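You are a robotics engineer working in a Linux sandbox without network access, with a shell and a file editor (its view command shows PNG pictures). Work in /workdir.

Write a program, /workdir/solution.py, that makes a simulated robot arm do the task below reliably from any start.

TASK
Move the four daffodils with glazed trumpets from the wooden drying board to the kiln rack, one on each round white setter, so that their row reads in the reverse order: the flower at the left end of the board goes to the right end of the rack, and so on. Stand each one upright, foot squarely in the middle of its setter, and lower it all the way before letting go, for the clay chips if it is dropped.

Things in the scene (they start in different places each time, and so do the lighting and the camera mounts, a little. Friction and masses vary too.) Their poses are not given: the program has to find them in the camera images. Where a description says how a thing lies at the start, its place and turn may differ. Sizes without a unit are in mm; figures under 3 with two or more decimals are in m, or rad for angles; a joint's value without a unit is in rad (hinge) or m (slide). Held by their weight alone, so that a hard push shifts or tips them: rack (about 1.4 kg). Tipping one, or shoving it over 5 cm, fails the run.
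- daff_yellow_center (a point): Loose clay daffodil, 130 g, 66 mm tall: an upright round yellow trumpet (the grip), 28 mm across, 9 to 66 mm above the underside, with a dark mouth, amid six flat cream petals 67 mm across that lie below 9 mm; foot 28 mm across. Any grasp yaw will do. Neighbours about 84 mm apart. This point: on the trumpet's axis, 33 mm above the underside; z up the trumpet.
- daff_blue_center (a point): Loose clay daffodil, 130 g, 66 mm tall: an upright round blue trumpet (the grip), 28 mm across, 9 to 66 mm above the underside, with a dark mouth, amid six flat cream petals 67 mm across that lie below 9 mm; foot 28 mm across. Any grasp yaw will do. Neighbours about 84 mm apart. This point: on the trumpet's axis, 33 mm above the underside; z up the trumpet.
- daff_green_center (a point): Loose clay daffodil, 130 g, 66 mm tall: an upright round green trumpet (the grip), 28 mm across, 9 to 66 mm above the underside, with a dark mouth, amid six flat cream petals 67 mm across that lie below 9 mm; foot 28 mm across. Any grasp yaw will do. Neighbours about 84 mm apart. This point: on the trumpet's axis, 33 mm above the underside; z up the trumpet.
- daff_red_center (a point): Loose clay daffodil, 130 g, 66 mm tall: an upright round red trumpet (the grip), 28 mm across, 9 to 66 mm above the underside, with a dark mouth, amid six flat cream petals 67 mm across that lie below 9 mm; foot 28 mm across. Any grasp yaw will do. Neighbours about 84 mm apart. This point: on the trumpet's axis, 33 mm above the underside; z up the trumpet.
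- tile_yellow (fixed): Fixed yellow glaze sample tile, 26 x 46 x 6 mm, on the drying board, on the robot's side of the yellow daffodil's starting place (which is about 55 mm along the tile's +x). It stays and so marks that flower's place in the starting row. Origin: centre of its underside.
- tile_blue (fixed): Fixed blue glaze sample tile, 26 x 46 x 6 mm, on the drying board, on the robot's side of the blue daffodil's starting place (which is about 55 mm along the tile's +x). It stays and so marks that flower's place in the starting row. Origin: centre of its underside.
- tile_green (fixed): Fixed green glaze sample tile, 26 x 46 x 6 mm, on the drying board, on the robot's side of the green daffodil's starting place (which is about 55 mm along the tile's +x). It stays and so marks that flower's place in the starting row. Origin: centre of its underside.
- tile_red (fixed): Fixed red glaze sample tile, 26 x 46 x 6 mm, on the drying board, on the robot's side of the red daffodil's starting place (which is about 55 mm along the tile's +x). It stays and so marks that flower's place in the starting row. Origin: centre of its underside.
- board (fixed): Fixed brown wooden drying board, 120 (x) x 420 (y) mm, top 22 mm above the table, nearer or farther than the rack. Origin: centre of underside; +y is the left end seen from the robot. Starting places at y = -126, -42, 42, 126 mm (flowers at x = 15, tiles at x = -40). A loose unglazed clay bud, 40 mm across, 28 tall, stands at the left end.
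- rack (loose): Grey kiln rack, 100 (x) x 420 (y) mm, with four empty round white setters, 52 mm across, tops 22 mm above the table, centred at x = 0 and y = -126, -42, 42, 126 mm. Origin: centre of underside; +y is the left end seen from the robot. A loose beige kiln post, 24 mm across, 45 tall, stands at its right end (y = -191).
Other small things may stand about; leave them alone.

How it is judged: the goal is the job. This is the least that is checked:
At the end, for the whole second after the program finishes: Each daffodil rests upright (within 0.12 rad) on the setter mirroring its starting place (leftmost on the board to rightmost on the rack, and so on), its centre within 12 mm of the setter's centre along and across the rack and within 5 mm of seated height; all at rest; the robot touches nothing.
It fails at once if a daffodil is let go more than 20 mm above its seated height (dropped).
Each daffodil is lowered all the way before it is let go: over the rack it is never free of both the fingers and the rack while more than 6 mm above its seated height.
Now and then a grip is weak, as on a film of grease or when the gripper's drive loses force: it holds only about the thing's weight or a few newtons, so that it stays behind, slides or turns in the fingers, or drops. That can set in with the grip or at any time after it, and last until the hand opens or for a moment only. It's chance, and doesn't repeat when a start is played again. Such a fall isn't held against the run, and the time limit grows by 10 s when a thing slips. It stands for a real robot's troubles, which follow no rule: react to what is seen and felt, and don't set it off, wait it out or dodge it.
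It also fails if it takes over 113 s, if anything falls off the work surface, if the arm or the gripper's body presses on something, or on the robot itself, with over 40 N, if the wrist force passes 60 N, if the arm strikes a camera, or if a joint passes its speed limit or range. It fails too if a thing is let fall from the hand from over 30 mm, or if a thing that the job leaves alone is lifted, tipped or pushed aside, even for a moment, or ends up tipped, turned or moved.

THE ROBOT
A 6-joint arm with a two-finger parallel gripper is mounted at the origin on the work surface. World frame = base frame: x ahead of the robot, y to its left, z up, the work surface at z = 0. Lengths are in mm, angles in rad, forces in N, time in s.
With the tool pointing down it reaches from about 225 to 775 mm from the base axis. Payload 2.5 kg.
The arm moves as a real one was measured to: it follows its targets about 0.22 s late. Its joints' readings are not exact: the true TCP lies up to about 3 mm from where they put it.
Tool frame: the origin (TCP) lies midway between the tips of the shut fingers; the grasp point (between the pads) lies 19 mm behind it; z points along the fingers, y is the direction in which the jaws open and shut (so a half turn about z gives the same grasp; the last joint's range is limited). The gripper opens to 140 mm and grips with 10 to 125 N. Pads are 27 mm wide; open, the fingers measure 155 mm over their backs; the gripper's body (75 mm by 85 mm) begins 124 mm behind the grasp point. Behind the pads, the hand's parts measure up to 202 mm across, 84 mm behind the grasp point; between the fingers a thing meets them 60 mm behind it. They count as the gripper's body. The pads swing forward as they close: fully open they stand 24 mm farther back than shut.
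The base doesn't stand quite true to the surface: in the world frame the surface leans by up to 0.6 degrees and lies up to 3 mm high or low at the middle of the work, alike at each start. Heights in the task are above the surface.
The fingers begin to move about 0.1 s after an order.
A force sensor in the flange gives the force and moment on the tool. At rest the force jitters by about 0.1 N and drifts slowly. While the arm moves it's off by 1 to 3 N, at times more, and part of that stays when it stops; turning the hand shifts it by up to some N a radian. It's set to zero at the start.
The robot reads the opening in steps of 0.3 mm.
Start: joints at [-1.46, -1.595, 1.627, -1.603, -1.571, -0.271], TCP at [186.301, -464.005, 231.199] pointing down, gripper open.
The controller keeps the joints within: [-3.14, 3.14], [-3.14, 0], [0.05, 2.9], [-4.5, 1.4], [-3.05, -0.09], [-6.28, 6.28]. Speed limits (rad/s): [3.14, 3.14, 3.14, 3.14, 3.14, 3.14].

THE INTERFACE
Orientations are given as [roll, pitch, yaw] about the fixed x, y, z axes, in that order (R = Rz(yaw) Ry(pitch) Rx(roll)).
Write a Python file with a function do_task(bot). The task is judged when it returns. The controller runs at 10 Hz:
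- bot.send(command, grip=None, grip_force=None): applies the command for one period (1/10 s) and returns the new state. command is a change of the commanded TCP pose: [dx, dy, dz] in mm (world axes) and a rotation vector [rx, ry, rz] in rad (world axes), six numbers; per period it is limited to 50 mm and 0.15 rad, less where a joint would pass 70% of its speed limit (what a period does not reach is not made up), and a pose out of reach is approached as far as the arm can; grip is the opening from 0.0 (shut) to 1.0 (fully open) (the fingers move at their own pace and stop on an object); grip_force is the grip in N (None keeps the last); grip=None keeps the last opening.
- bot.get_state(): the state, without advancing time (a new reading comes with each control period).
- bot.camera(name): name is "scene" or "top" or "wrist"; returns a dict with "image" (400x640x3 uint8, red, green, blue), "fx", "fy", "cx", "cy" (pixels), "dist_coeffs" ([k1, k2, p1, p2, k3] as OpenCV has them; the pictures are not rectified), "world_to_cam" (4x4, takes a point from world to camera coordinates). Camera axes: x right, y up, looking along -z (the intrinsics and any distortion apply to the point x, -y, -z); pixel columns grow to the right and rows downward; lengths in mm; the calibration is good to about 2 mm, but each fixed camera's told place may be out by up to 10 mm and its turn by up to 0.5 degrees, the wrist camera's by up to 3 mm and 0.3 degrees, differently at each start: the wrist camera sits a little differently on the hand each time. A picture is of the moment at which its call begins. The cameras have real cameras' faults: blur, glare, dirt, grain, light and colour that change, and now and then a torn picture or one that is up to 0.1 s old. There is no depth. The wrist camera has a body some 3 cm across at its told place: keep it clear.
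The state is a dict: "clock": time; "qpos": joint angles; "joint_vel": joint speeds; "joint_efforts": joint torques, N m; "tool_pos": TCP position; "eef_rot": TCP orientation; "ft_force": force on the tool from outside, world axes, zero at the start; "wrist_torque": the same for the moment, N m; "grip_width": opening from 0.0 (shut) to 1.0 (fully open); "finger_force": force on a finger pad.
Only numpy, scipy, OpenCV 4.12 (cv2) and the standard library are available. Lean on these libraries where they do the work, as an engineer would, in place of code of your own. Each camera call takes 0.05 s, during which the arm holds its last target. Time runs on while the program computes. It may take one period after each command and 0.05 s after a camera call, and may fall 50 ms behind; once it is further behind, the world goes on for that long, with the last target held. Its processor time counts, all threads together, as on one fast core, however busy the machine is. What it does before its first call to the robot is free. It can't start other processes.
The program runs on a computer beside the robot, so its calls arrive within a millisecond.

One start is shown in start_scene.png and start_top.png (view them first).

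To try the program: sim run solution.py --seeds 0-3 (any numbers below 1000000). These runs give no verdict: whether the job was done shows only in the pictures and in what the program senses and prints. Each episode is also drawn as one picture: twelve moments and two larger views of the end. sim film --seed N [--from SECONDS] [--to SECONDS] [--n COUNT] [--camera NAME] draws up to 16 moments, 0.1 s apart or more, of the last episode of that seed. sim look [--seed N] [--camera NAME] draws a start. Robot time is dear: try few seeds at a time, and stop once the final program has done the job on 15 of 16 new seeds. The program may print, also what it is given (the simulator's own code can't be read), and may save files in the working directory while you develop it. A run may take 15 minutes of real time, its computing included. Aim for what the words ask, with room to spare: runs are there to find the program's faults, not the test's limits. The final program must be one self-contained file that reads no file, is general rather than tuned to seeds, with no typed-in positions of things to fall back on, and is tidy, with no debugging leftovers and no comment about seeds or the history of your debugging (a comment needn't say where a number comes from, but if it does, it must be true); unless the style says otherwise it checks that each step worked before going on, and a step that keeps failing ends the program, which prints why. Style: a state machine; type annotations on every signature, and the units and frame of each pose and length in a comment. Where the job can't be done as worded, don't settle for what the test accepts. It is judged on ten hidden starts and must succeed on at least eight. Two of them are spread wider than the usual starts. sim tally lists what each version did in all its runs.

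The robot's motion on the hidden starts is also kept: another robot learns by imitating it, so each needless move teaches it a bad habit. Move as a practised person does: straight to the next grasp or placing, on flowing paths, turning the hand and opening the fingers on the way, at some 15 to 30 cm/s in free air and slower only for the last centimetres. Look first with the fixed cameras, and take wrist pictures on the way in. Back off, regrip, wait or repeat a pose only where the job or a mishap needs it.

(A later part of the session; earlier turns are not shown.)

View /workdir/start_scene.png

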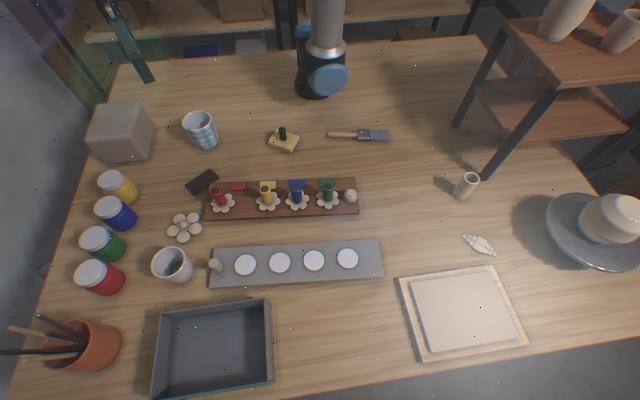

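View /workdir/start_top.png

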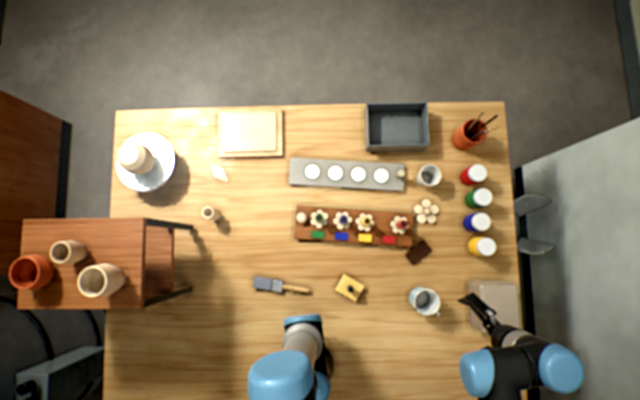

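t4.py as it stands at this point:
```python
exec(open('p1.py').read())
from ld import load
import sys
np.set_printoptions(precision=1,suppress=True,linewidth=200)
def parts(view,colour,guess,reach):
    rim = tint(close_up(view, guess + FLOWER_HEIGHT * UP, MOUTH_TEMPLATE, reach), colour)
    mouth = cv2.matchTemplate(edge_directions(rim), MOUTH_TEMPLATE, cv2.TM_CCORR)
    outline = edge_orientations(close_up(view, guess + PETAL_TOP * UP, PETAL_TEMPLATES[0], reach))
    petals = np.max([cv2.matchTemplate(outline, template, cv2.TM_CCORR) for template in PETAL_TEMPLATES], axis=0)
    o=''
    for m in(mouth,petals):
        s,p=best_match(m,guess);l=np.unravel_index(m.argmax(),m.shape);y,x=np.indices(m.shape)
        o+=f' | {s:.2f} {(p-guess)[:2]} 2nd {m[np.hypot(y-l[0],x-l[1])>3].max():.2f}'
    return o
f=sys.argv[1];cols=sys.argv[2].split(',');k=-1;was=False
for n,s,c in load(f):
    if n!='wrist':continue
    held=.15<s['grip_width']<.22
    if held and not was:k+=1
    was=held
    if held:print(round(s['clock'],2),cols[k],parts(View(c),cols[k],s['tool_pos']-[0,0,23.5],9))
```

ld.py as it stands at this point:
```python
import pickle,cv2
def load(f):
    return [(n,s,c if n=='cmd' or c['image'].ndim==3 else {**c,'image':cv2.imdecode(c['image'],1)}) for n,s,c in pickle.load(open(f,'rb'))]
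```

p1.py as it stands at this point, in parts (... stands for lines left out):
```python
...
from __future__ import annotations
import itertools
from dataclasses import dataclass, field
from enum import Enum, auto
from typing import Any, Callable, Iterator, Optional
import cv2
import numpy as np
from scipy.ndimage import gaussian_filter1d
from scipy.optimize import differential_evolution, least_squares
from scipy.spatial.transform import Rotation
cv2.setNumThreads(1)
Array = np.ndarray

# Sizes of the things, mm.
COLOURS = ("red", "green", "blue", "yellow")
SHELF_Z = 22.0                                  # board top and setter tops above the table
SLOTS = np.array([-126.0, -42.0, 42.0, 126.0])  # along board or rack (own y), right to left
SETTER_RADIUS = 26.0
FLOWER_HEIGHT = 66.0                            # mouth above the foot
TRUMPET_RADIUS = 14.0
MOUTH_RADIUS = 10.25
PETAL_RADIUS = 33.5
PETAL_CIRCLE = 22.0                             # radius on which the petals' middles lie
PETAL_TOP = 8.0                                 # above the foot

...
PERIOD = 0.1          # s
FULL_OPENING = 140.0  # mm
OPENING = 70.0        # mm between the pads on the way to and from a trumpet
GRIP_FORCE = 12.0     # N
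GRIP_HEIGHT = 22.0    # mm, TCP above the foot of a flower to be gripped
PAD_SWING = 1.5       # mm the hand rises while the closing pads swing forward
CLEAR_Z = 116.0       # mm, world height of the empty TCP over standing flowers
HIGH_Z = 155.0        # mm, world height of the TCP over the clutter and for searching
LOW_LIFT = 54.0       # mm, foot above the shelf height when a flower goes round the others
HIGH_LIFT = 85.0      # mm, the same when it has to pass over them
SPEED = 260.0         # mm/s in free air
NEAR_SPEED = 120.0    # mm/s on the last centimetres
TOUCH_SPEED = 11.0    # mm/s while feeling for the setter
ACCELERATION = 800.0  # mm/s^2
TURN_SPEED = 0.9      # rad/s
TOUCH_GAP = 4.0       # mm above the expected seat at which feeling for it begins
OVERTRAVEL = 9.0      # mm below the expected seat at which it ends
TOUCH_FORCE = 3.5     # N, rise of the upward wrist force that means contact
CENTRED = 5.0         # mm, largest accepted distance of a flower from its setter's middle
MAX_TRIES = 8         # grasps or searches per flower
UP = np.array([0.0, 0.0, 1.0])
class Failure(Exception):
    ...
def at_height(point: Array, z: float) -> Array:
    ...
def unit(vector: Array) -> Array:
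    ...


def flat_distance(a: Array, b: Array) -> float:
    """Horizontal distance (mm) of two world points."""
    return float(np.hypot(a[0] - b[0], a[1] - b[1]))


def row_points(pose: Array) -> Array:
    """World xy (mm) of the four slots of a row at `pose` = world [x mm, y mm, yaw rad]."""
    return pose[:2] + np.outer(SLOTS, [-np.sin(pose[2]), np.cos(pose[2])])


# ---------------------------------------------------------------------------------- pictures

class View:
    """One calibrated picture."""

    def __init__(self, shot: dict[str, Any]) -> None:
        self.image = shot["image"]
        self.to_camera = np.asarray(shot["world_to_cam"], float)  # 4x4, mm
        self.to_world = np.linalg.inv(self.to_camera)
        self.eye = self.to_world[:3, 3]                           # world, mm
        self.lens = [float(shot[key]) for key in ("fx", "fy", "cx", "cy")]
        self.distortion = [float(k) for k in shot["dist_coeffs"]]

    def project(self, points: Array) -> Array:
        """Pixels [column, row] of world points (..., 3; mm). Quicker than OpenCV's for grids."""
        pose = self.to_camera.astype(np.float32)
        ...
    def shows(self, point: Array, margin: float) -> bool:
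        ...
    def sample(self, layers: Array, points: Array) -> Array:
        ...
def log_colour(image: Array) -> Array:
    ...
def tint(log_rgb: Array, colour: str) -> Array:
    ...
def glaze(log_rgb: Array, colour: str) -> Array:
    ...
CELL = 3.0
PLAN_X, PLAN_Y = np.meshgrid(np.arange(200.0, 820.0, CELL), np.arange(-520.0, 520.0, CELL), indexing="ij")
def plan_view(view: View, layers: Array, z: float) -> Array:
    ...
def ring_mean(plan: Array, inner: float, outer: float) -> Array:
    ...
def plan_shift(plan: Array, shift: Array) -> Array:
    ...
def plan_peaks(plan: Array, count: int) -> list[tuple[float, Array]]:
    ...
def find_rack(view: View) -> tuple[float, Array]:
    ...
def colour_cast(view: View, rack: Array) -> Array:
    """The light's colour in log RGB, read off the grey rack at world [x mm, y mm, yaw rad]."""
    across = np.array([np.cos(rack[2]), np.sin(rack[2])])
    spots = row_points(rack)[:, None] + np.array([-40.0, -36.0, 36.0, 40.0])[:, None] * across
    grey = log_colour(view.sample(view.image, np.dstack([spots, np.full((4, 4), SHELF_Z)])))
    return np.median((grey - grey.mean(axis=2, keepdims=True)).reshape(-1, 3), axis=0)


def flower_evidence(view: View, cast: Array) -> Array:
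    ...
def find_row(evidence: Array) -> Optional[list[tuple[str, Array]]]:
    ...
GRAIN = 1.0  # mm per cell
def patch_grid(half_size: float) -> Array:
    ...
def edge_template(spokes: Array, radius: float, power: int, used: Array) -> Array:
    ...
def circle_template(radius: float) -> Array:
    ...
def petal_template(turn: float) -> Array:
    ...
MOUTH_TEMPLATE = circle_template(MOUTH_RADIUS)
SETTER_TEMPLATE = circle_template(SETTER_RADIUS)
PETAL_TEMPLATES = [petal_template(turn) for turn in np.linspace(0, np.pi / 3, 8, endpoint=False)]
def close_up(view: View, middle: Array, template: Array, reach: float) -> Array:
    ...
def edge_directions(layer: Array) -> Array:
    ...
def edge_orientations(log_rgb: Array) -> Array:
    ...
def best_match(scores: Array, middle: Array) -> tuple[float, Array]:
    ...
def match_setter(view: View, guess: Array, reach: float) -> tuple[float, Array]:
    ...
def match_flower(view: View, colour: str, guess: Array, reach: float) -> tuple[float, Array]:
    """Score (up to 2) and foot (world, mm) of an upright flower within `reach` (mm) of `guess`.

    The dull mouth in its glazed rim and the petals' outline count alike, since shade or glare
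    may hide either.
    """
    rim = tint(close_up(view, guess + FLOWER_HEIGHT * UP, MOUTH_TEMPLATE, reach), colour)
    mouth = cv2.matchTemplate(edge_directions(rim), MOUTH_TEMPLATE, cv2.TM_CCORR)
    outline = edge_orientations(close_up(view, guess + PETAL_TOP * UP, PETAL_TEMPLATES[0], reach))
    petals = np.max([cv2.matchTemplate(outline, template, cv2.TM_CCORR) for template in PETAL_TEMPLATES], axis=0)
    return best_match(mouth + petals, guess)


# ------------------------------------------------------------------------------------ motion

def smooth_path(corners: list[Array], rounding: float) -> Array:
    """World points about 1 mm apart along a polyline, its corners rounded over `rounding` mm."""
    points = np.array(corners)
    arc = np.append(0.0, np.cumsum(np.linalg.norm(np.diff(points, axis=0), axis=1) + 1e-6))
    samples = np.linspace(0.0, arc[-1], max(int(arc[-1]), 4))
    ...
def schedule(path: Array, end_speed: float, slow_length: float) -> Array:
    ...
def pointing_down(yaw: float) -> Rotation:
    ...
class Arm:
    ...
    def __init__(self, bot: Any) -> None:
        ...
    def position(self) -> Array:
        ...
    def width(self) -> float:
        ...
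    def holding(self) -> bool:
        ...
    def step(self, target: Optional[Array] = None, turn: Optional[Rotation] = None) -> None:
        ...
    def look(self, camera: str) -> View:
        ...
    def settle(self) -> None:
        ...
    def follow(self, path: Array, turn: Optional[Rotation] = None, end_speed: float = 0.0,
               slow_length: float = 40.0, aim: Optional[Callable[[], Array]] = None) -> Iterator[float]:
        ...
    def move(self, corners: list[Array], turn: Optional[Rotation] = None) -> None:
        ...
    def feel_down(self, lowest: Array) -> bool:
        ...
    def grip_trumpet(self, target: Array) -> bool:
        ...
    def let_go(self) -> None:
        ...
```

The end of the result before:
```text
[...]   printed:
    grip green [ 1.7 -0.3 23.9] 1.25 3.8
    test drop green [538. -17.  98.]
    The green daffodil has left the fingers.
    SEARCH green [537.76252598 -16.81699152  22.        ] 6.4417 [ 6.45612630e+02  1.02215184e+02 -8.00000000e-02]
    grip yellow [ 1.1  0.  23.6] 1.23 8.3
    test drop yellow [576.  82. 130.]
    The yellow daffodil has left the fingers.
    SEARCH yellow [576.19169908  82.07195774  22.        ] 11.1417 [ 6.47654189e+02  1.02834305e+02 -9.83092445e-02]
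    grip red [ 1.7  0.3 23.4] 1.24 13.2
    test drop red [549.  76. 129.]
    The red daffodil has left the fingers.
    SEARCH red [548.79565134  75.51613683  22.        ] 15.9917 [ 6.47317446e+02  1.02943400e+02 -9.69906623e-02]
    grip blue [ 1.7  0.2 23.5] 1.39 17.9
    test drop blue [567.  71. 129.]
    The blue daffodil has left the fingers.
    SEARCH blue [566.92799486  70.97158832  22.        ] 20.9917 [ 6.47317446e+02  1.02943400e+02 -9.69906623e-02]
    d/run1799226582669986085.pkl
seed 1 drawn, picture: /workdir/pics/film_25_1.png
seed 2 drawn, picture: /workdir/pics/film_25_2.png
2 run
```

```bash
cd /workdir; python3 t4.py d/run1799226590683538059.pkl blue,yellow,yellow,red,green; python3 -c "
from ld import *
import numpy as np
T=[]
for f in('d/run1799226590683538059.pkl','d/run1799226582669986085.pkl'):
    L=load(f)
    for i,(n,s,c) in enumerate(L):
        if n=='scene' and 1<s['clock'] and i<len(L)-3:
            w=L[i-1][2]['image'];w=w if w.mean()>50 else (np.clip(w/np.percentile(w,99.5),0,1)**.6*255).astype('u1')
            T.append(np.hstack([w[:,80:560],cv2.resize(c['image'][140:300,250:442],(480,400),interpolation=2)])[...,::-1])
cv2.imwrite('m.png',np.hstack([np.vstack(T[:4]),np.vstack(T[4:])]))
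T=[]
for n,s,c in load('d/run1799226590683538059.pkl'):
    if n=='wrist' and (7.3<s['clock']<9 or 19<s['clock']<20.3):
        im=c['image'][150:310,255:415].astype('f4');T.append(cv2.resize(np.clip((im/np.percentile(im,99))**.6*255,0,255).astype('u1')[...,::-1],None,fx=2.5,fy=2.5))
cv2.imwrite('m2.png',np.vstack([np.hstack(T[:4]),np.hstack(T[-4:])]))
"
```

View /workdir/m.png

View /workdir/m2.png

```text
4.23 blue  | 0.00 [0. 0.] 2nd 0.16 | 0.45 [0.5 0.4] 2nd 0.36
4.48 blue  | 0.00 [0. 0.] 2nd 0.17 | 0.46 [0.5 0.3] 2nd 0.37
4.63 blue  | 0.00 [0. 0.] 2nd 0.21 | 0.45 [ 0.5 -0. ] 2nd 0.34
4.78 blue  | 0.15 [7.3 4.4] 2nd 0.09 | 0.44 [ 0.7 -0.1] 2nd 0.33
4.93 blue  | 0.08 [0.2 0. ] 2nd 0.01 | 0.42 [1.2 0.1] 2nd 0.34
5.18 blue  | 0.27 [3.1 6.5] 2nd 0.24 | 0.41 [ 7.1 -6.2] 2nd 0.29
8.28 yellow  | 0.20 [6.8 3.1] 2nd 0.17 | 0.48 [1.  0.1] 2nd 0.36
8.53 yellow  | 0.17 [6.  2.2] 2nd 0.16 | 0.48 [0.9 0.1] 2nd 0.37
10.53 yellow  | 0.23 [5.9 1.9] 2nd 0.16 | 0.48 [1. 0.] 2nd 0.37
10.78 yellow  | 0.21 [6.2 0.2] 2nd 0.17 | 0.48 [1. 0.] 2nd 0.38
10.93 yellow  | 0.22 [-2.2  8.3] 2nd 0.21 | 0.48 [ 1.  -0.1] 2nd 0.36
11.08 yellow  | 0.25 [7.2 3.7] 2nd 0.19 | 0.47 [ 1.  -0.2] 2nd 0.36
11.23 yellow  | 0.29 [5.8 0.5] 2nd 0.17 | 0.43 [1.4 0.2] 2nd 0.37
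11.48 yellow  | 0.29 [-1.2  8. ] 2nd 0.25 | 0.34 [0.9 0.2] 2nd 0.26
11.73 yellow  | 0.34 [5.4 0. ] 2nd 0.27 | 0.42 [1.2 0.1] 2nd 0.36
15.18 red  | 0.43 [ 3.8 -0.1] 2nd 0.35 | 0.49 [1.9 0.2] 2nd 0.33
15.43 red  | 0.44 [ 4.2 -0.1] 2nd 0.36 | 0.49 [1.9 0.2] 2nd 0.34
15.58 red  | 0.42 [ 3.7 -0. ] 2nd 0.36 | 0.49 [ 2. -0.] 2nd 0.36
15.73 red  | 0.44 [3.9 0. ] 2nd 0.34 | 0.48 [2.  0.1] 2nd 0.33
15.88 red  | 0.37 [ 3.7 -0.1] 2nd 0.30 | 0.46 [2.4 0.2] 2nd 0.28
16.13 red  | 0.33 [ 3.  -0.5] 2nd 0.30 | 0.45 [2.4 0.4] 2nd 0.29
16.38 red  | 0.39 [3.2 0.5] 2nd 0.30 | 0.40 [2.4 0.3] 2nd 0.26
19.83 green  | 0.00 [0. 0.] 2nd 0.11 | 0.49 [1.3 0.2] 2nd 0.36
20.08 green  | 0.00 [0. 0.] 2nd 0.11 | 0.49 [1.2 0.1] 2nd 0.35
20.23 green  | 0.16 [6.1 6.1] 2nd 0.12 | 0.49 [1.3 0.2] 2nd 0.35
20.38 green  | 0.15 [5.7 7.4] 2nd 0.12 | 0.49 [1.4 0.1] 2nd 0.36
20.53 green  | 0.11 [-1.5 -2.8] 2nd 0.10 | 0.48 [ 1.6 -0. ] 2nd 0.33
20.78 green  | 0.00 [0. 0.] 2nd 0.08 | 0.45 [1.8 0.1] 2nd 0.34
21.03 green  | 0.00 [0. 0.] 2nd 0.12 | 0.49 [ 1.7 -0.2] 2nd 0.33
```

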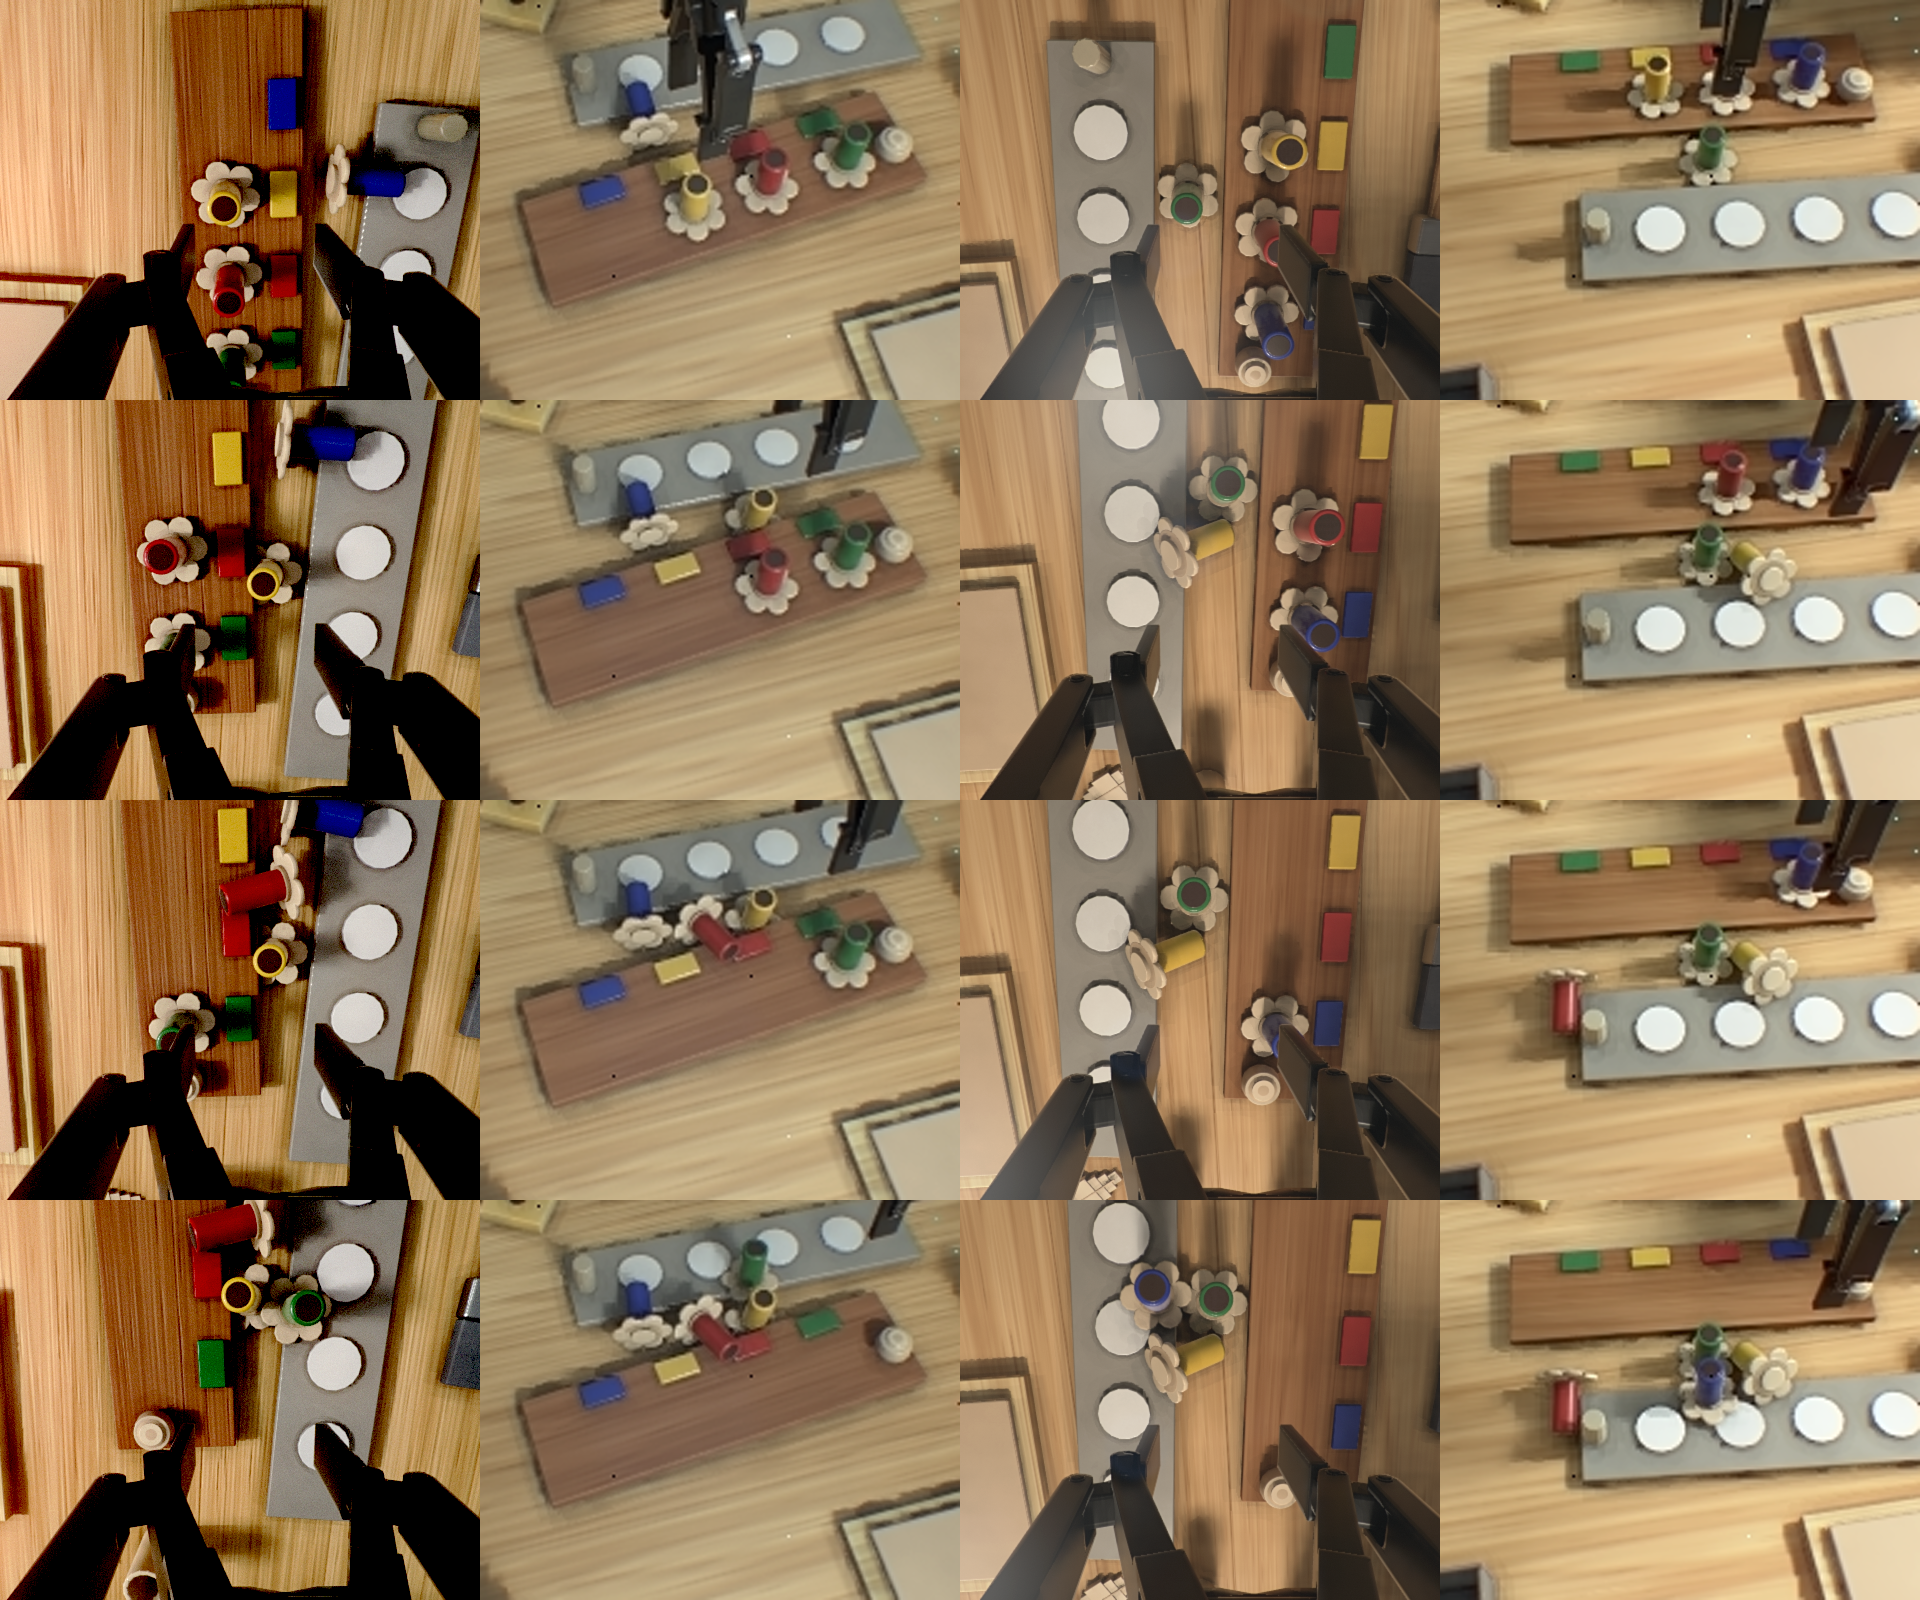

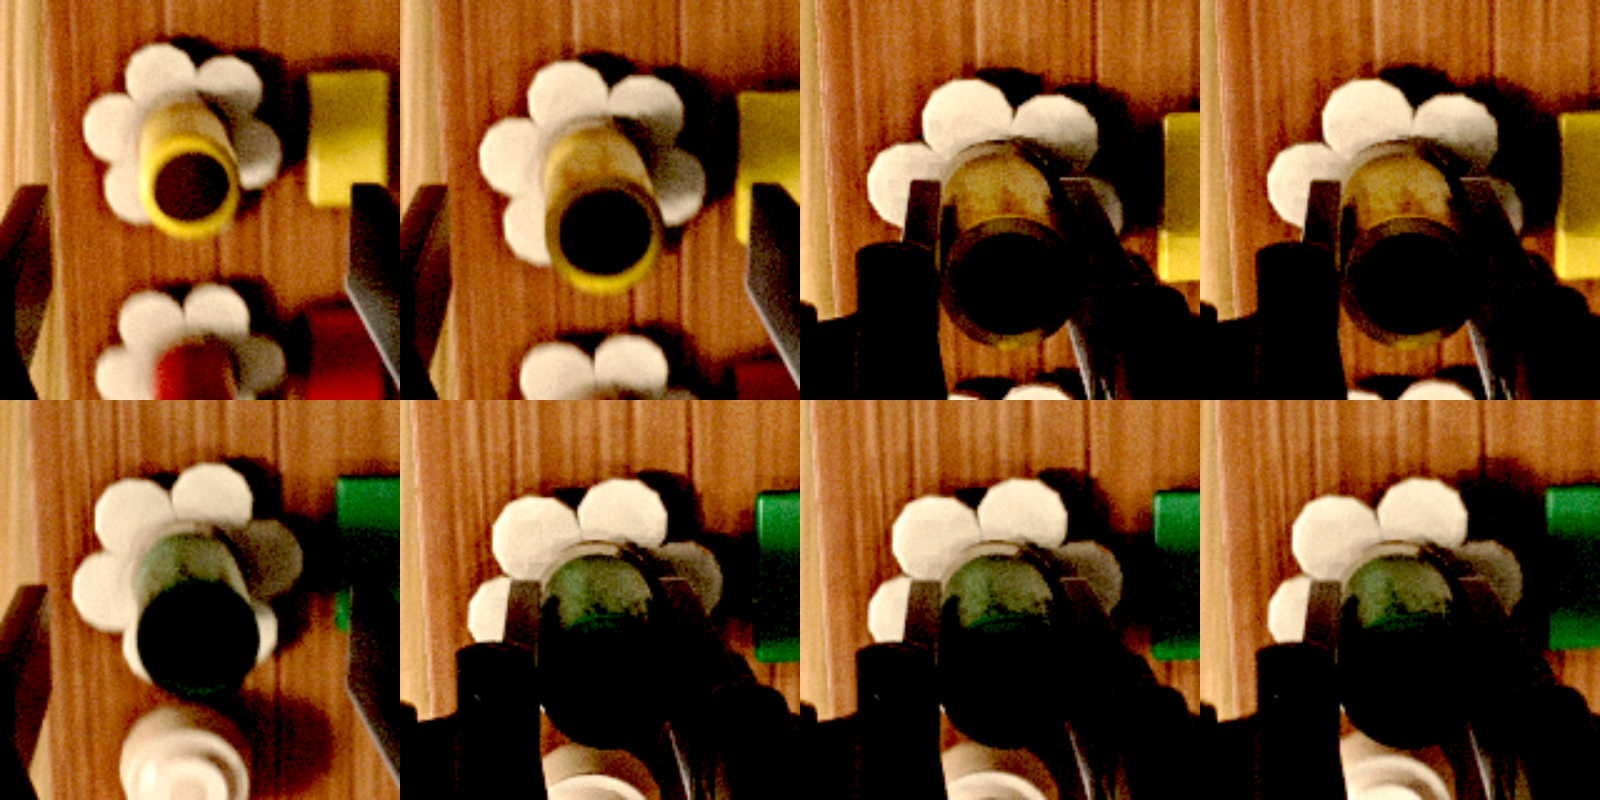

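```bash
cd /workdir; python3 - <<'E'
s=open('p1.py').read()
s=s.replace("    return best_match(mouth + petals, guess)","    return best_match(1.5 * np.maximum(mouth - 0.35, 0.0) + petals, guess)  # any arc gives a mouth up to 0.35")
s=s.replace("Score (up to 2) and foot","Score (up to about 2) and foot")
s=s.replace('''    def __init__(self, shot: dict[str, Any]) -> None:
        self.image = shot["image"]
        self.to_camera = np.asarray(shot["world_to_cam"], float)  # 4x4, mm
        self.to_world = np.linalg.inv(self.to_camera)
        self.eye = self.to_world[:3, 3]                           # world, mm
''','''    def __init__(self, shot: dict[str, Any], shift: Optional[Array] = None) -> None:
        """`shift` (world, mm) corrects the camera's told place."""
        self.image = shot["image"]
        self.to_world = np.linalg.inv(shot["world_to_cam"])  # 4x4, mm
        if shift is not None:
            self.to_world[:3, 3] += shift
        self.to_camera = np.linalg.inv(self.to_world)
        self.eye = self.to_world[:3, 3]                      # world, mm
''')
s=s.replace('''def row_points(pose''','''def in_world(pose: Array, local: Array) -> Array:
    """World xy (mm) of points (..., 2; mm) in the frame at `pose` = world [x mm, y mm, yaw rad]."""
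    cos, sin = np.cos(pose[2]), np.sin(pose[2])
    return pose[:2] + np.asarray(local) @ np.array([[cos, sin], [-sin, cos]])


def row_points(pose''').replace("    return pose[:2] + np.outer(SLOTS, [-np.sin(pose[2]), np.cos(pose[2])])","    return in_world(pose, np.outer(SLOTS, [0.0, 1.0]))")
s=s.replace('''    across = np.array([np.cos(rack[2]), np.sin(rack[2])])
    spots = row_points(rack)[:, None] + np.array([-40.0, -36.0, 36.0, 40.0])[:, None] * across
    grey = log_colour(view.sample(view.image, np.dstack([spots, np.full((4, 4), SHELF_Z)])))
''','''    spots = in_world(rack, np.dstack(np.meshgrid([-40.0, -36.0, 36.0, 40.0], SLOTS)))
    grey = log_colour(view.sample(view.image, np.dstack([spots, np.full((4, 4), DECK_Z)])))
''')
s=s.replace("SETTER_RADIUS = 26.0\n","""DECK_Z = 17.0                                   # the rack's top between the setters
BOARD_HALF = np.array([60.0, 210.0])            # own x and y
RACK_HALF = np.array([50.0, 210.0])
TILE_HALF = np.array([13.0, 23.0])
TILE_X, FLOWER_X = -40.0, 15.0                  # board frame
TILE_Z = 28.0                                   # tile tops above the table
SETTER_RADIUS = 26.0
""")
fall='''# ------------------------------------------------------------------ finding a fallen flower

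def find_board(view: View, cast: Array, colours: list[str], guess: Array) -> Array:
    """The board's world [x mm, y mm, yaw rad] near `guess`, from its tiles' colours, right to left."""
    log_rgb = log_colour(cv2.medianBlur(view.image, 3)) - cast
    glazes = [glaze(log_rgb, colour) for colour in colours]
    inside = list(itertools.product((-9.0, 0.0), (-18.0, 0.0, 18.0)))  # tile frame, mm
    outside = [(-18.0, -12.0), (-18.0, 12.0), *itertools.product((-9.0, 0.0), (-28.0, 28.0))]
    spots = np.array([[(TILE_X + x, slot + y) for x, y in inside + outside] for slot in SLOTS])

    def mismatch(pose: Array) -> float:
        points = np.dstack([in_world(pose, spots), np.full(spots.shape[:2], TILE_Z)])
        values = np.vstack([view.sample(layer, row[None]) for layer, row in zip(glazes, points)])
        return float(values[:, len(inside):].mean() - values[:, :len(inside)].mean())

    span = np.array([18.0, 25.0, 0.12])
    return differential_evolution(mismatch, list(zip(guess - span, guess + span)),
                                  popsize=8, maxiter=25, polish=False, rng=0).x


@dataclass
class Ground:
    """What a flower can come to rest on."""
    board: Array  # world [x mm, y mm, yaw rad]
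    rack: Array   # likewise

    def height(self, points: Array) -> Array:
        """World height (mm) of the table, board or rack under world points (..., 3; mm)."""
        def local(pose: Array) -> Array:
            return in_world(np.array([0.0, 0.0, -pose[2]]), points[..., :2] - pose[:2])

        on_rack = local(self.rack)
        from_setters = np.hypot(on_rack[..., :1], on_rack[..., 1:] - SLOTS).min(axis=-1)
        shelf = (np.abs(local(self.board)) < BOARD_HALF).all(axis=-1) | (from_setters < SETTER_RADIUS)
        return np.where(shelf, SHELF_Z, np.where((np.abs(on_rack) < RACK_HALF).all(axis=-1), DECK_Z, 0.0))

    def tile(self, place: int) -> Array:
        """World corners (mm), with a margin, of the tile at a place counted from the right."""
        corners = np.array([[-1, -1], [-1, 1], [1, 1], [1, -1]]) * (TILE_HALF + 5.0) + [TILE_X, SLOTS[place]]
        return np.column_stack([in_world(self.board, corners), np.full(4, TILE_Z - 2.0)])


class Clues:
    """What one picture says about a flower of one colour, however it lies."""

    def __init__(self, view: View, cast: Array, colour: str, tile: Array) -> None:
        """`tile` holds the world corners (mm) of the tile of that colour, which is blanked out."""
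        self.view = view
        image = cv2.GaussianBlur(view.image.astype(np.float32), (0, 0), 0.6)
        log_rgb = np.log(image + 4.0)
        self.glaze = glaze(log_rgb - cast, colour)
        on_tile = cv2.fillConvexPoly(np.zeros(image.shape[:2], np.uint8), view.project(tile).astype(np.int32), 1)
        self.glaze[on_tile > 0] = np.minimum(self.glaze[on_tile > 0], 0.3)
        self.glaze[[0, -1]] = self.glaze[:, [0, -1]] = 0.0
        self.edges = cv2.GaussianBlur(edge_orientations(log_rgb), (0, 0), 0.8)

    def blobs(self) -> Array:
        """Plan view of how much each place looks like a trumpet-sized patch of the glaze."""
        plan = plan_view(self.view, self.glaze, SHELF_Z + TRUMPET_RADIUS)
        return np.maximum(ring_mean(plan, 0, 14) - 2.0 * ring_mean(plan, 40, 52), 0.0)

    def score(self, feet: Array, turns: Array) -> Array:
        """How well flowers with feet (n, 3; world, mm) and rotation matrices (n, 3, 3) fit."""
        eye = np.einsum("nji,nj->ni", turns, self.view.eye - feet)  # flower frame, mm
        facing = np.arctan2(eye[:, 1:2], eye[:, :1])
        end_on = eye[:, 2:] / np.linalg.norm(eye, axis=1, keepdims=True)
        side_on = np.sqrt(1.0 - end_on ** 2)

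        def points(radius: Any, angle: Any, height: Any) -> Array:
            """World points (n, m, 3; mm) from cylinder coordinates of the flower (mm, rad, mm)."""
            radius, angle, height, _ = np.broadcast_arrays(radius, angle, height, facing)
            local = np.dstack([radius * np.cos(angle), radius * np.sin(angle), height])
            return local @ turns.transpose(0, 2, 1) + feet[:, None]

        def glazed(radius: Any, angle: Any, height: Any) -> Array:
            return self.view.sample(self.glaze, points(radius, angle, height))

        def edged(here: Array, onward: Array) -> Array:
            """How well the picture's edges run from the world points `here` to `onward` (mm)."""
            run = self.view.project(onward) - self.view.project(here)
            twice = 2 * np.arctan2(run[..., 1], run[..., 0])
            edges = self.view.sample(self.edges, here)
            return -(edges[..., 0] * np.cos(twice) + edges[..., 1] * np.sin(twice)).mean(axis=1)

        around, up = (grid.ravel() for grid in np.meshgrid([-0.7, 0.0, 0.7], np.linspace(16.0, 63.0, 6)))
        unhidden = (up - PETAL_TOP) * side_on > -(PETAL_RADIUS - TRUMPET_RADIUS) * end_on
        trumpet = (side_on * unhidden * (glazed(TRUMPET_RADIUS, facing + around, up) - 0.25)).mean(axis=1)
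        ring = np.linspace(0, 2 * np.pi, 10, endpoint=False)
        mouth = np.maximum(end_on[:, 0], 0.0) * (glazed(MOUTH_RADIUS + 2.0, ring, FLOWER_HEIGHT)
                                                 - glazed(5.0, ring, FLOWER_HEIGHT)).mean(axis=1)
        sides, up = (grid.ravel() for grid in np.meshgrid([-np.pi / 2, np.pi / 2], np.linspace(22.0, 60.0, 4)))
        beside = glazed(TRUMPET_RADIUS + 7.0, facing + sides, up).mean(axis=1)
        flanks = edged(*(points(TRUMPET_RADIUS, facing + sides, up + step) for step in (0.0, 1.0)))
        rim = edged(*(points(TRUMPET_RADIUS, ring + step, FLOWER_HEIGHT) for step in (-0.03, 0.03)))
        petal, arc = (grid.ravel() for grid in np.meshgrid(np.arange(6) * np.pi / 3, np.linspace(-1.2, 1.2, 5)))
        outline = [np.exp(1j * petal) * (PETAL_CIRCLE + (PETAL_RADIUS - PETAL_CIRCLE) * np.exp(1j * (arc + step)))
                   for step in (-0.03, 0.03)]
        petals = edged(*(points(np.abs(spots), np.angle(spots), PETAL_TOP - 1.0) for spots in outline))
        return trumpet + 0.4 * (mouth - beside) + 0.25 * (side_on[:, 0] * flanks + rim) + petals


@dataclass
class Pose:
    """How a flower stands or lies."""
    score: float  # of the fit, per picture
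    foot: Array   # world, mm
    axis: Array   # world unit vector from the foot to the mouth

    @property
    def tilt(self) -> float:
        """From upright, rad."""
        return float(np.arccos(np.clip(self.axis[2], -1.0, 1.0)))


def fit_pose(clues: list[Clues], ground: Ground, near: Array) -> Pose:
    """The resting pose that best fits the pictures, with the trumpet near world xy `near` (mm)."""
    middle = 0.6 * FLOWER_HEIGHT
    ring = np.linspace(0, 2 * np.pi, 8, endpoint=False)
    hull = np.array([[radius * np.cos(angle), radius * np.sin(angle), height] for angle in ring  # flower frame
                     for radius, height in ((TRUMPET_RADIUS, 0.0), (PETAL_RADIUS - 2.0, PETAL_TOP - 3.0),
                                            (TRUMPET_RADIUS, middle), (TRUMPET_RADIUS, FLOWER_HEIGHT))])

    def unpack(guesses: Array) -> tuple[Array, Array]:
        """Rows: the trumpet's middle (world, mm), tilt, its heading and the petals' turn (rad)."""
        x, y, z, tilt, heading, turn = guesses.reshape(6, -1)
        turns = Rotation.from_euler("ZYZ", np.column_stack([heading, tilt, turn - heading])).as_matrix()
        return np.column_stack([x, y, z]) - middle * turns[:, :, 2], turns

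    def mismatch(guesses: Array) -> Array:
        feet, turns = unpack(guesses)
        points = hull @ turns.transpose(0, 2, 1) + feet[:, None]
        hover = np.sort(points[..., 2] - ground.height(points), axis=1)
        unsupported = np.maximum(hover[:, 0] - 4.0, 0.0) + np.maximum(-hover[:, 2] - 4.0, 0.0)
        return 0.015 * unsupported - sum(clue.score(feet, turns) for clue in clues) / len(clues)

    place = [(near[0] - 32.0, near[0] + 32.0), (near[1] - 32.0, near[1] + 32.0), (12.0, 75.0)]
    starts = [((0.0, 0.9), (-np.pi, np.pi))]
    starts += [((0.9, 2.4), (heading - 1.0, heading + 1.0)) for heading in np.arange(4) * np.pi / 2]
    best = min((differential_evolution(mismatch, [*place, tilts, headings, (0.0, np.pi / 3)], popsize=12,
                                       maxiter=40, mutation=(0.4, 0.8), polish=False, rng=0,
                                       vectorized=True, updating="deferred")
                for tilts, headings in starts), key=lambda result: result.fun)
    feet, turns = unpack(best.x)
    return Pose(-float(best.fun), feet[0], turns[0, :, 2])


'''
m="# ------------------------------------------------------------------------------------ motion"
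s=s.replace(m,fall+m)
open('p1.py','w').write(s)
E
cat > t5.py <<'E'
exec(open('p1.py').read())
from ld import load
import time
np.set_printoptions(precision=2,suppress=True,linewidth=200)
T=[]
for f,rack in(('d/run1799226590683538059.pkl',[417.5,112,-.02]),('d/run1799226582669986085.pkl',[647.3,102.9,-.097])):
    L=load(f);rack=np.array(rack);v=View(L[0][2]);_,r=find_rack(v);sh=at_height(rack-r,0);v=View(L[0][2],sh);cast=colour_cast(v,rack)
    row=find_row(flower_evidence(v,cast));cols=[c for c,_ in row];P=np.array([p for _,p in row]);al=P[-1]-P[0];yaw=np.arctan2(-al[0],al[1])
    g=np.append(np.median(P-in_world(np.array([0,0,yaw]),np.c_[[15]*4,SLOTS]),0),yaw);t=time.time();b=find_board(v,cast,cols,g);print(g,b,time.time()-t)
    G=Ground(b,rack);k=0
    for i,(n,s,c) in enumerate(L):
        if n=='scene' and 1<s['clock'] and i<len(L)-3:
            V=[View(L[i-1][2]),View(c,sh)];k+=1
            w=V[0].image;w=w.copy() if w.mean()>50 else (np.clip(w/np.percentile(w,99.5),0,1)**.6*255).astype('u1')
            ims=[w,cv2.resize(V[1].image,None,fx=2.5,fy=2.5,interpolation=2)]
            for j,col in enumerate(cols):
                t=time.time();C=[Clues(u,colour_cast(u,rack),col,G.tile(j)) for u in V]
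                pk=plan_peaks(sum(c.blobs() for c in C),3);p=fit_pose(C,G,pk[0][1])
                print(k,col,[(round(a,2),b) for a,b in pk],'score',round(p.score,2),p.foot,'tilt',round(p.tilt,2),round(time.time()-t,2))
                e=unit(np.cross(p.axis,[1,.3,.1]));e2=np.cross(p.axis,e);a=np.linspace(0,6.3,24)[:,None]
                for u,im,sc in zip(V,ims,(1,2.5)):
                    for rad,h in((33,7),(14,66),(14,9)):cv2.polylines(im,[((u.project(p.foot+h*p.axis+rad*(np.cos(a)*e+np.sin(a)*e2))+.5)*sc).astype('i4')],0,(255,0,255),1)
                    cv2.polylines(im,[((u.project(G.tile(j))+.5)*sc).astype('i4')],1,(0,255,255),1)
            T.append(np.hstack([ims[0][:,80:560],ims[1][350:750,625:1105]])[...,::-1])
cv2.imwrite('m.png',np.hstack([np.vstack(T[:4]),np.vstack(T[4:])]))
E
python3 t5.py
```

View /workdir/m.png

```text
[587.63  37.72   0.09] [586.65  40.14   0.09] 0.08459877967834473
1 blue [(1.98, array([461., -25.])), (0.58, array([557., -85.])), (0.33, array([239., 125.]))] score 1.14 [501.6  -23.95  15.75] tilt 1.3 0.84
1 yellow [(0.83, array([263., 152.])), (0.75, array([605.,  -4.])), (0.68, array([491., 152.]))] score 0.49 [263.3  178.44  11.73] tilt 1.54 0.95
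1 red [(0.83, array([530., 188.])), (0.61, array([590.,  83.])), (0.5, array([617., 119.]))] score 0.55 [495.66 176.62  68.57] tilt 2.08 0.88
1 green [(0.92, array([590., 173.])), (0.31, array([536., 143.])), (0.27, array([299.,  86.]))] score 0.8 [592.01 166.11  25.62] tilt 0.03 0.86
2 blue [(1.98, array([461., -25.])), (0.39, array([296., 128.])), (0.3, array([560., -82.]))] score 1.19 [504.   -26.65  25.77] tilt 1.47 0.78
2 yellow [(0.64, array([485.,  38.])), (0.63, array([512., 101.])), (0.56, array([485., 161.]))] score 0.57 [464.8   49.18  42.06] tilt 1.77 0.88
2 red [(0.67, array([536., 209.])), (0.6, array([536., 119.])), (0.57, array([593.,  83.]))] score 0.66 [535.75 230.13  59.12] tilt 2.06 0.89
2 green [(0.87, array([578., 182.])), (0.29, array([536., 143.])), (0.24, array([404., -49.]))] score 0.79 [591.19 166.47  24.33] tilt 0.07 1.42
3 blue [(1.97, array([458., -25.])), (0.39, array([299., 122.])), (0.33, array([296., 350.]))] score 1.21 [504.3  -32.6   24.77] tilt 1.48 1.37
3 yellow [(0.61, array([512.,  98.])), (0.6, array([251., 107.])), (0.56, array([467., 326.]))] score 0.71 [502.44  98.27   9.59] tilt 0.2 1.55
3 red [(1.28, array([518.,  38.])), (0.66, array([536., 209.])), (0.55, array([731., 110.]))] score 0.99 [568.82  51.19  38.64] tilt 1.63 1.37
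3 green [(0.9, array([590., 173.])), (0.28, array([536., 143.])), (0.22, array([452., 290.]))] score 0.93 [591.33 166.8   25.29] tilt 0.03 0.79
4 blue [(1.0, array([458., -25.])), (0.51, array([296., 131.])), (0.33, array([245., 446.]))] score 0.82 [502.82 -22.26  24.93] tilt 1.49 0.8
4 yellow [(0.67, array([302., 386.])), (0.66, array([509.,  98.])), (0.52, array([482., 164.]))] score 0.59 [281.72 378.18  16.73] tilt 1.59 0.91
4 red [(1.43, array([518.,  35.])), (0.64, array([728., 302.])), (0.62, array([728., 116.]))] score 1.09 [576.03  46.26  49.03] tilt 1.69 0.76
4 green [(1.32, array([458., 107.])), (0.58, array([536., 152.])), (0.17, array([461., 284.]))] score 1.06 [459.97 104.5   19.76] tilt 0.02 0.82
[459.61  45.04  -0.07] [463.85  43.73  -0.08] 0.06929302215576172
1 green [(1.2, array([560.,  53.])), (0.58, array([416., -85.])), (0.13, array([626., 101.]))] score 1.05 [558.85  48.23   0.05] tilt 0.01 0.76
1 yellow [(0.89, array([467.,   5.])), (0.47, array([275., -97.])), (0.35, array([422.,  11.]))] score 1.14 [472.24   4.2   18.91] tilt 0.0 0.85
1 red [(0.54, array([428.,  77.])), (0.33, array([503., 419.])), (0.29, array([515., 203.]))] score 0.35 [454.75  92.56  45.61] tilt 1.45 1.11
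1 blue [(1.29, array([479., 182.])), (0.32, array([ 665., -445.])), (0.31, array([323., 149.]))] score 1.13 [487.44 172.12  23.82] tilt 0.01 1.32
2 green [(1.22, array([557.,  47.])), (0.3, array([419., -85.])), (0.14, array([683., 179.]))] score 1.0 [555.58  45.58   1.57] tilt 0.01 0.82
2 yellow [(1.19, array([566.,  89.])), (0.6, array([422.,   5.])), (0.31, array([ 284., -136.]))] score 1.08 [610.59 101.92  48.61] tilt 2.16 0.8
2 red [(0.78, array([473.,  89.])), (0.58, array([494., 227.])), (0.35, array([431.,  98.]))] score 1.1 [481.12  85.67  18.92] tilt 0.01 0.84
2 blue [(1.14, array([476., 182.])), (0.51, array([200., 392.])), (0.49, array([386., 326.]))] score 1.05 [487.32 172.42  24.76] tilt 0.01 0.85
3 green [(1.21, array([557.,  44.])), (0.3, array([419., -85.])), (0.2, array([683., 179.]))] score 1.06 [555.68  45.44   1.61] tilt 0.01 0.85
3 yellow [(1.44, array([566.,  89.])), (0.59, array([422.,  11.])), (0.3, array([ 284., -136.]))] score 0.81 [523.61  91.87  38.67] tilt 2.06 0.84
3 red [(0.75, array([ 611., -118.])), (0.59, array([431.,  95.])), (0.31, array([503., 419.]))] score 0.7 [ 554.9  -113.13   30.65] tilt 2.01 0.9
3 blue [(0.74, array([632., 200.])), (0.68, array([470., 182.])), (0.51, array([335., 314.]))] score 0.38 [601.57 204.13  32.14] tilt 1.71 0.92
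4 green [(1.12, array([554.,  44.])), (0.3, array([419., -85.])), (0.2, array([668.,  17.]))] score 0.79 [555.48  45.5    0.8 ] tilt 0.0 0.83
4 yellow [(1.53, array([566.,  89.])), (0.6, array([422.,   5.])), (0.29, array([ 284., -136.]))] score 1.15 [610.25 103.83  48.58] tilt 2.16 0.78
4 red [(0.77, array([ 614., -118.])), (0.59, array([431.,  95.])), (0.38, array([488., 200.]))] score 0.68 [ 642.44 -122.95   23.97] tilt 1.79 0.83
4 blue [(1.15, array([602.,  38.])), (0.78, array([650., 197.])), (0.66, array([200., 392.]))] score 1.04 [608.49  36.05  17.34] tilt 0.07 0.88
```

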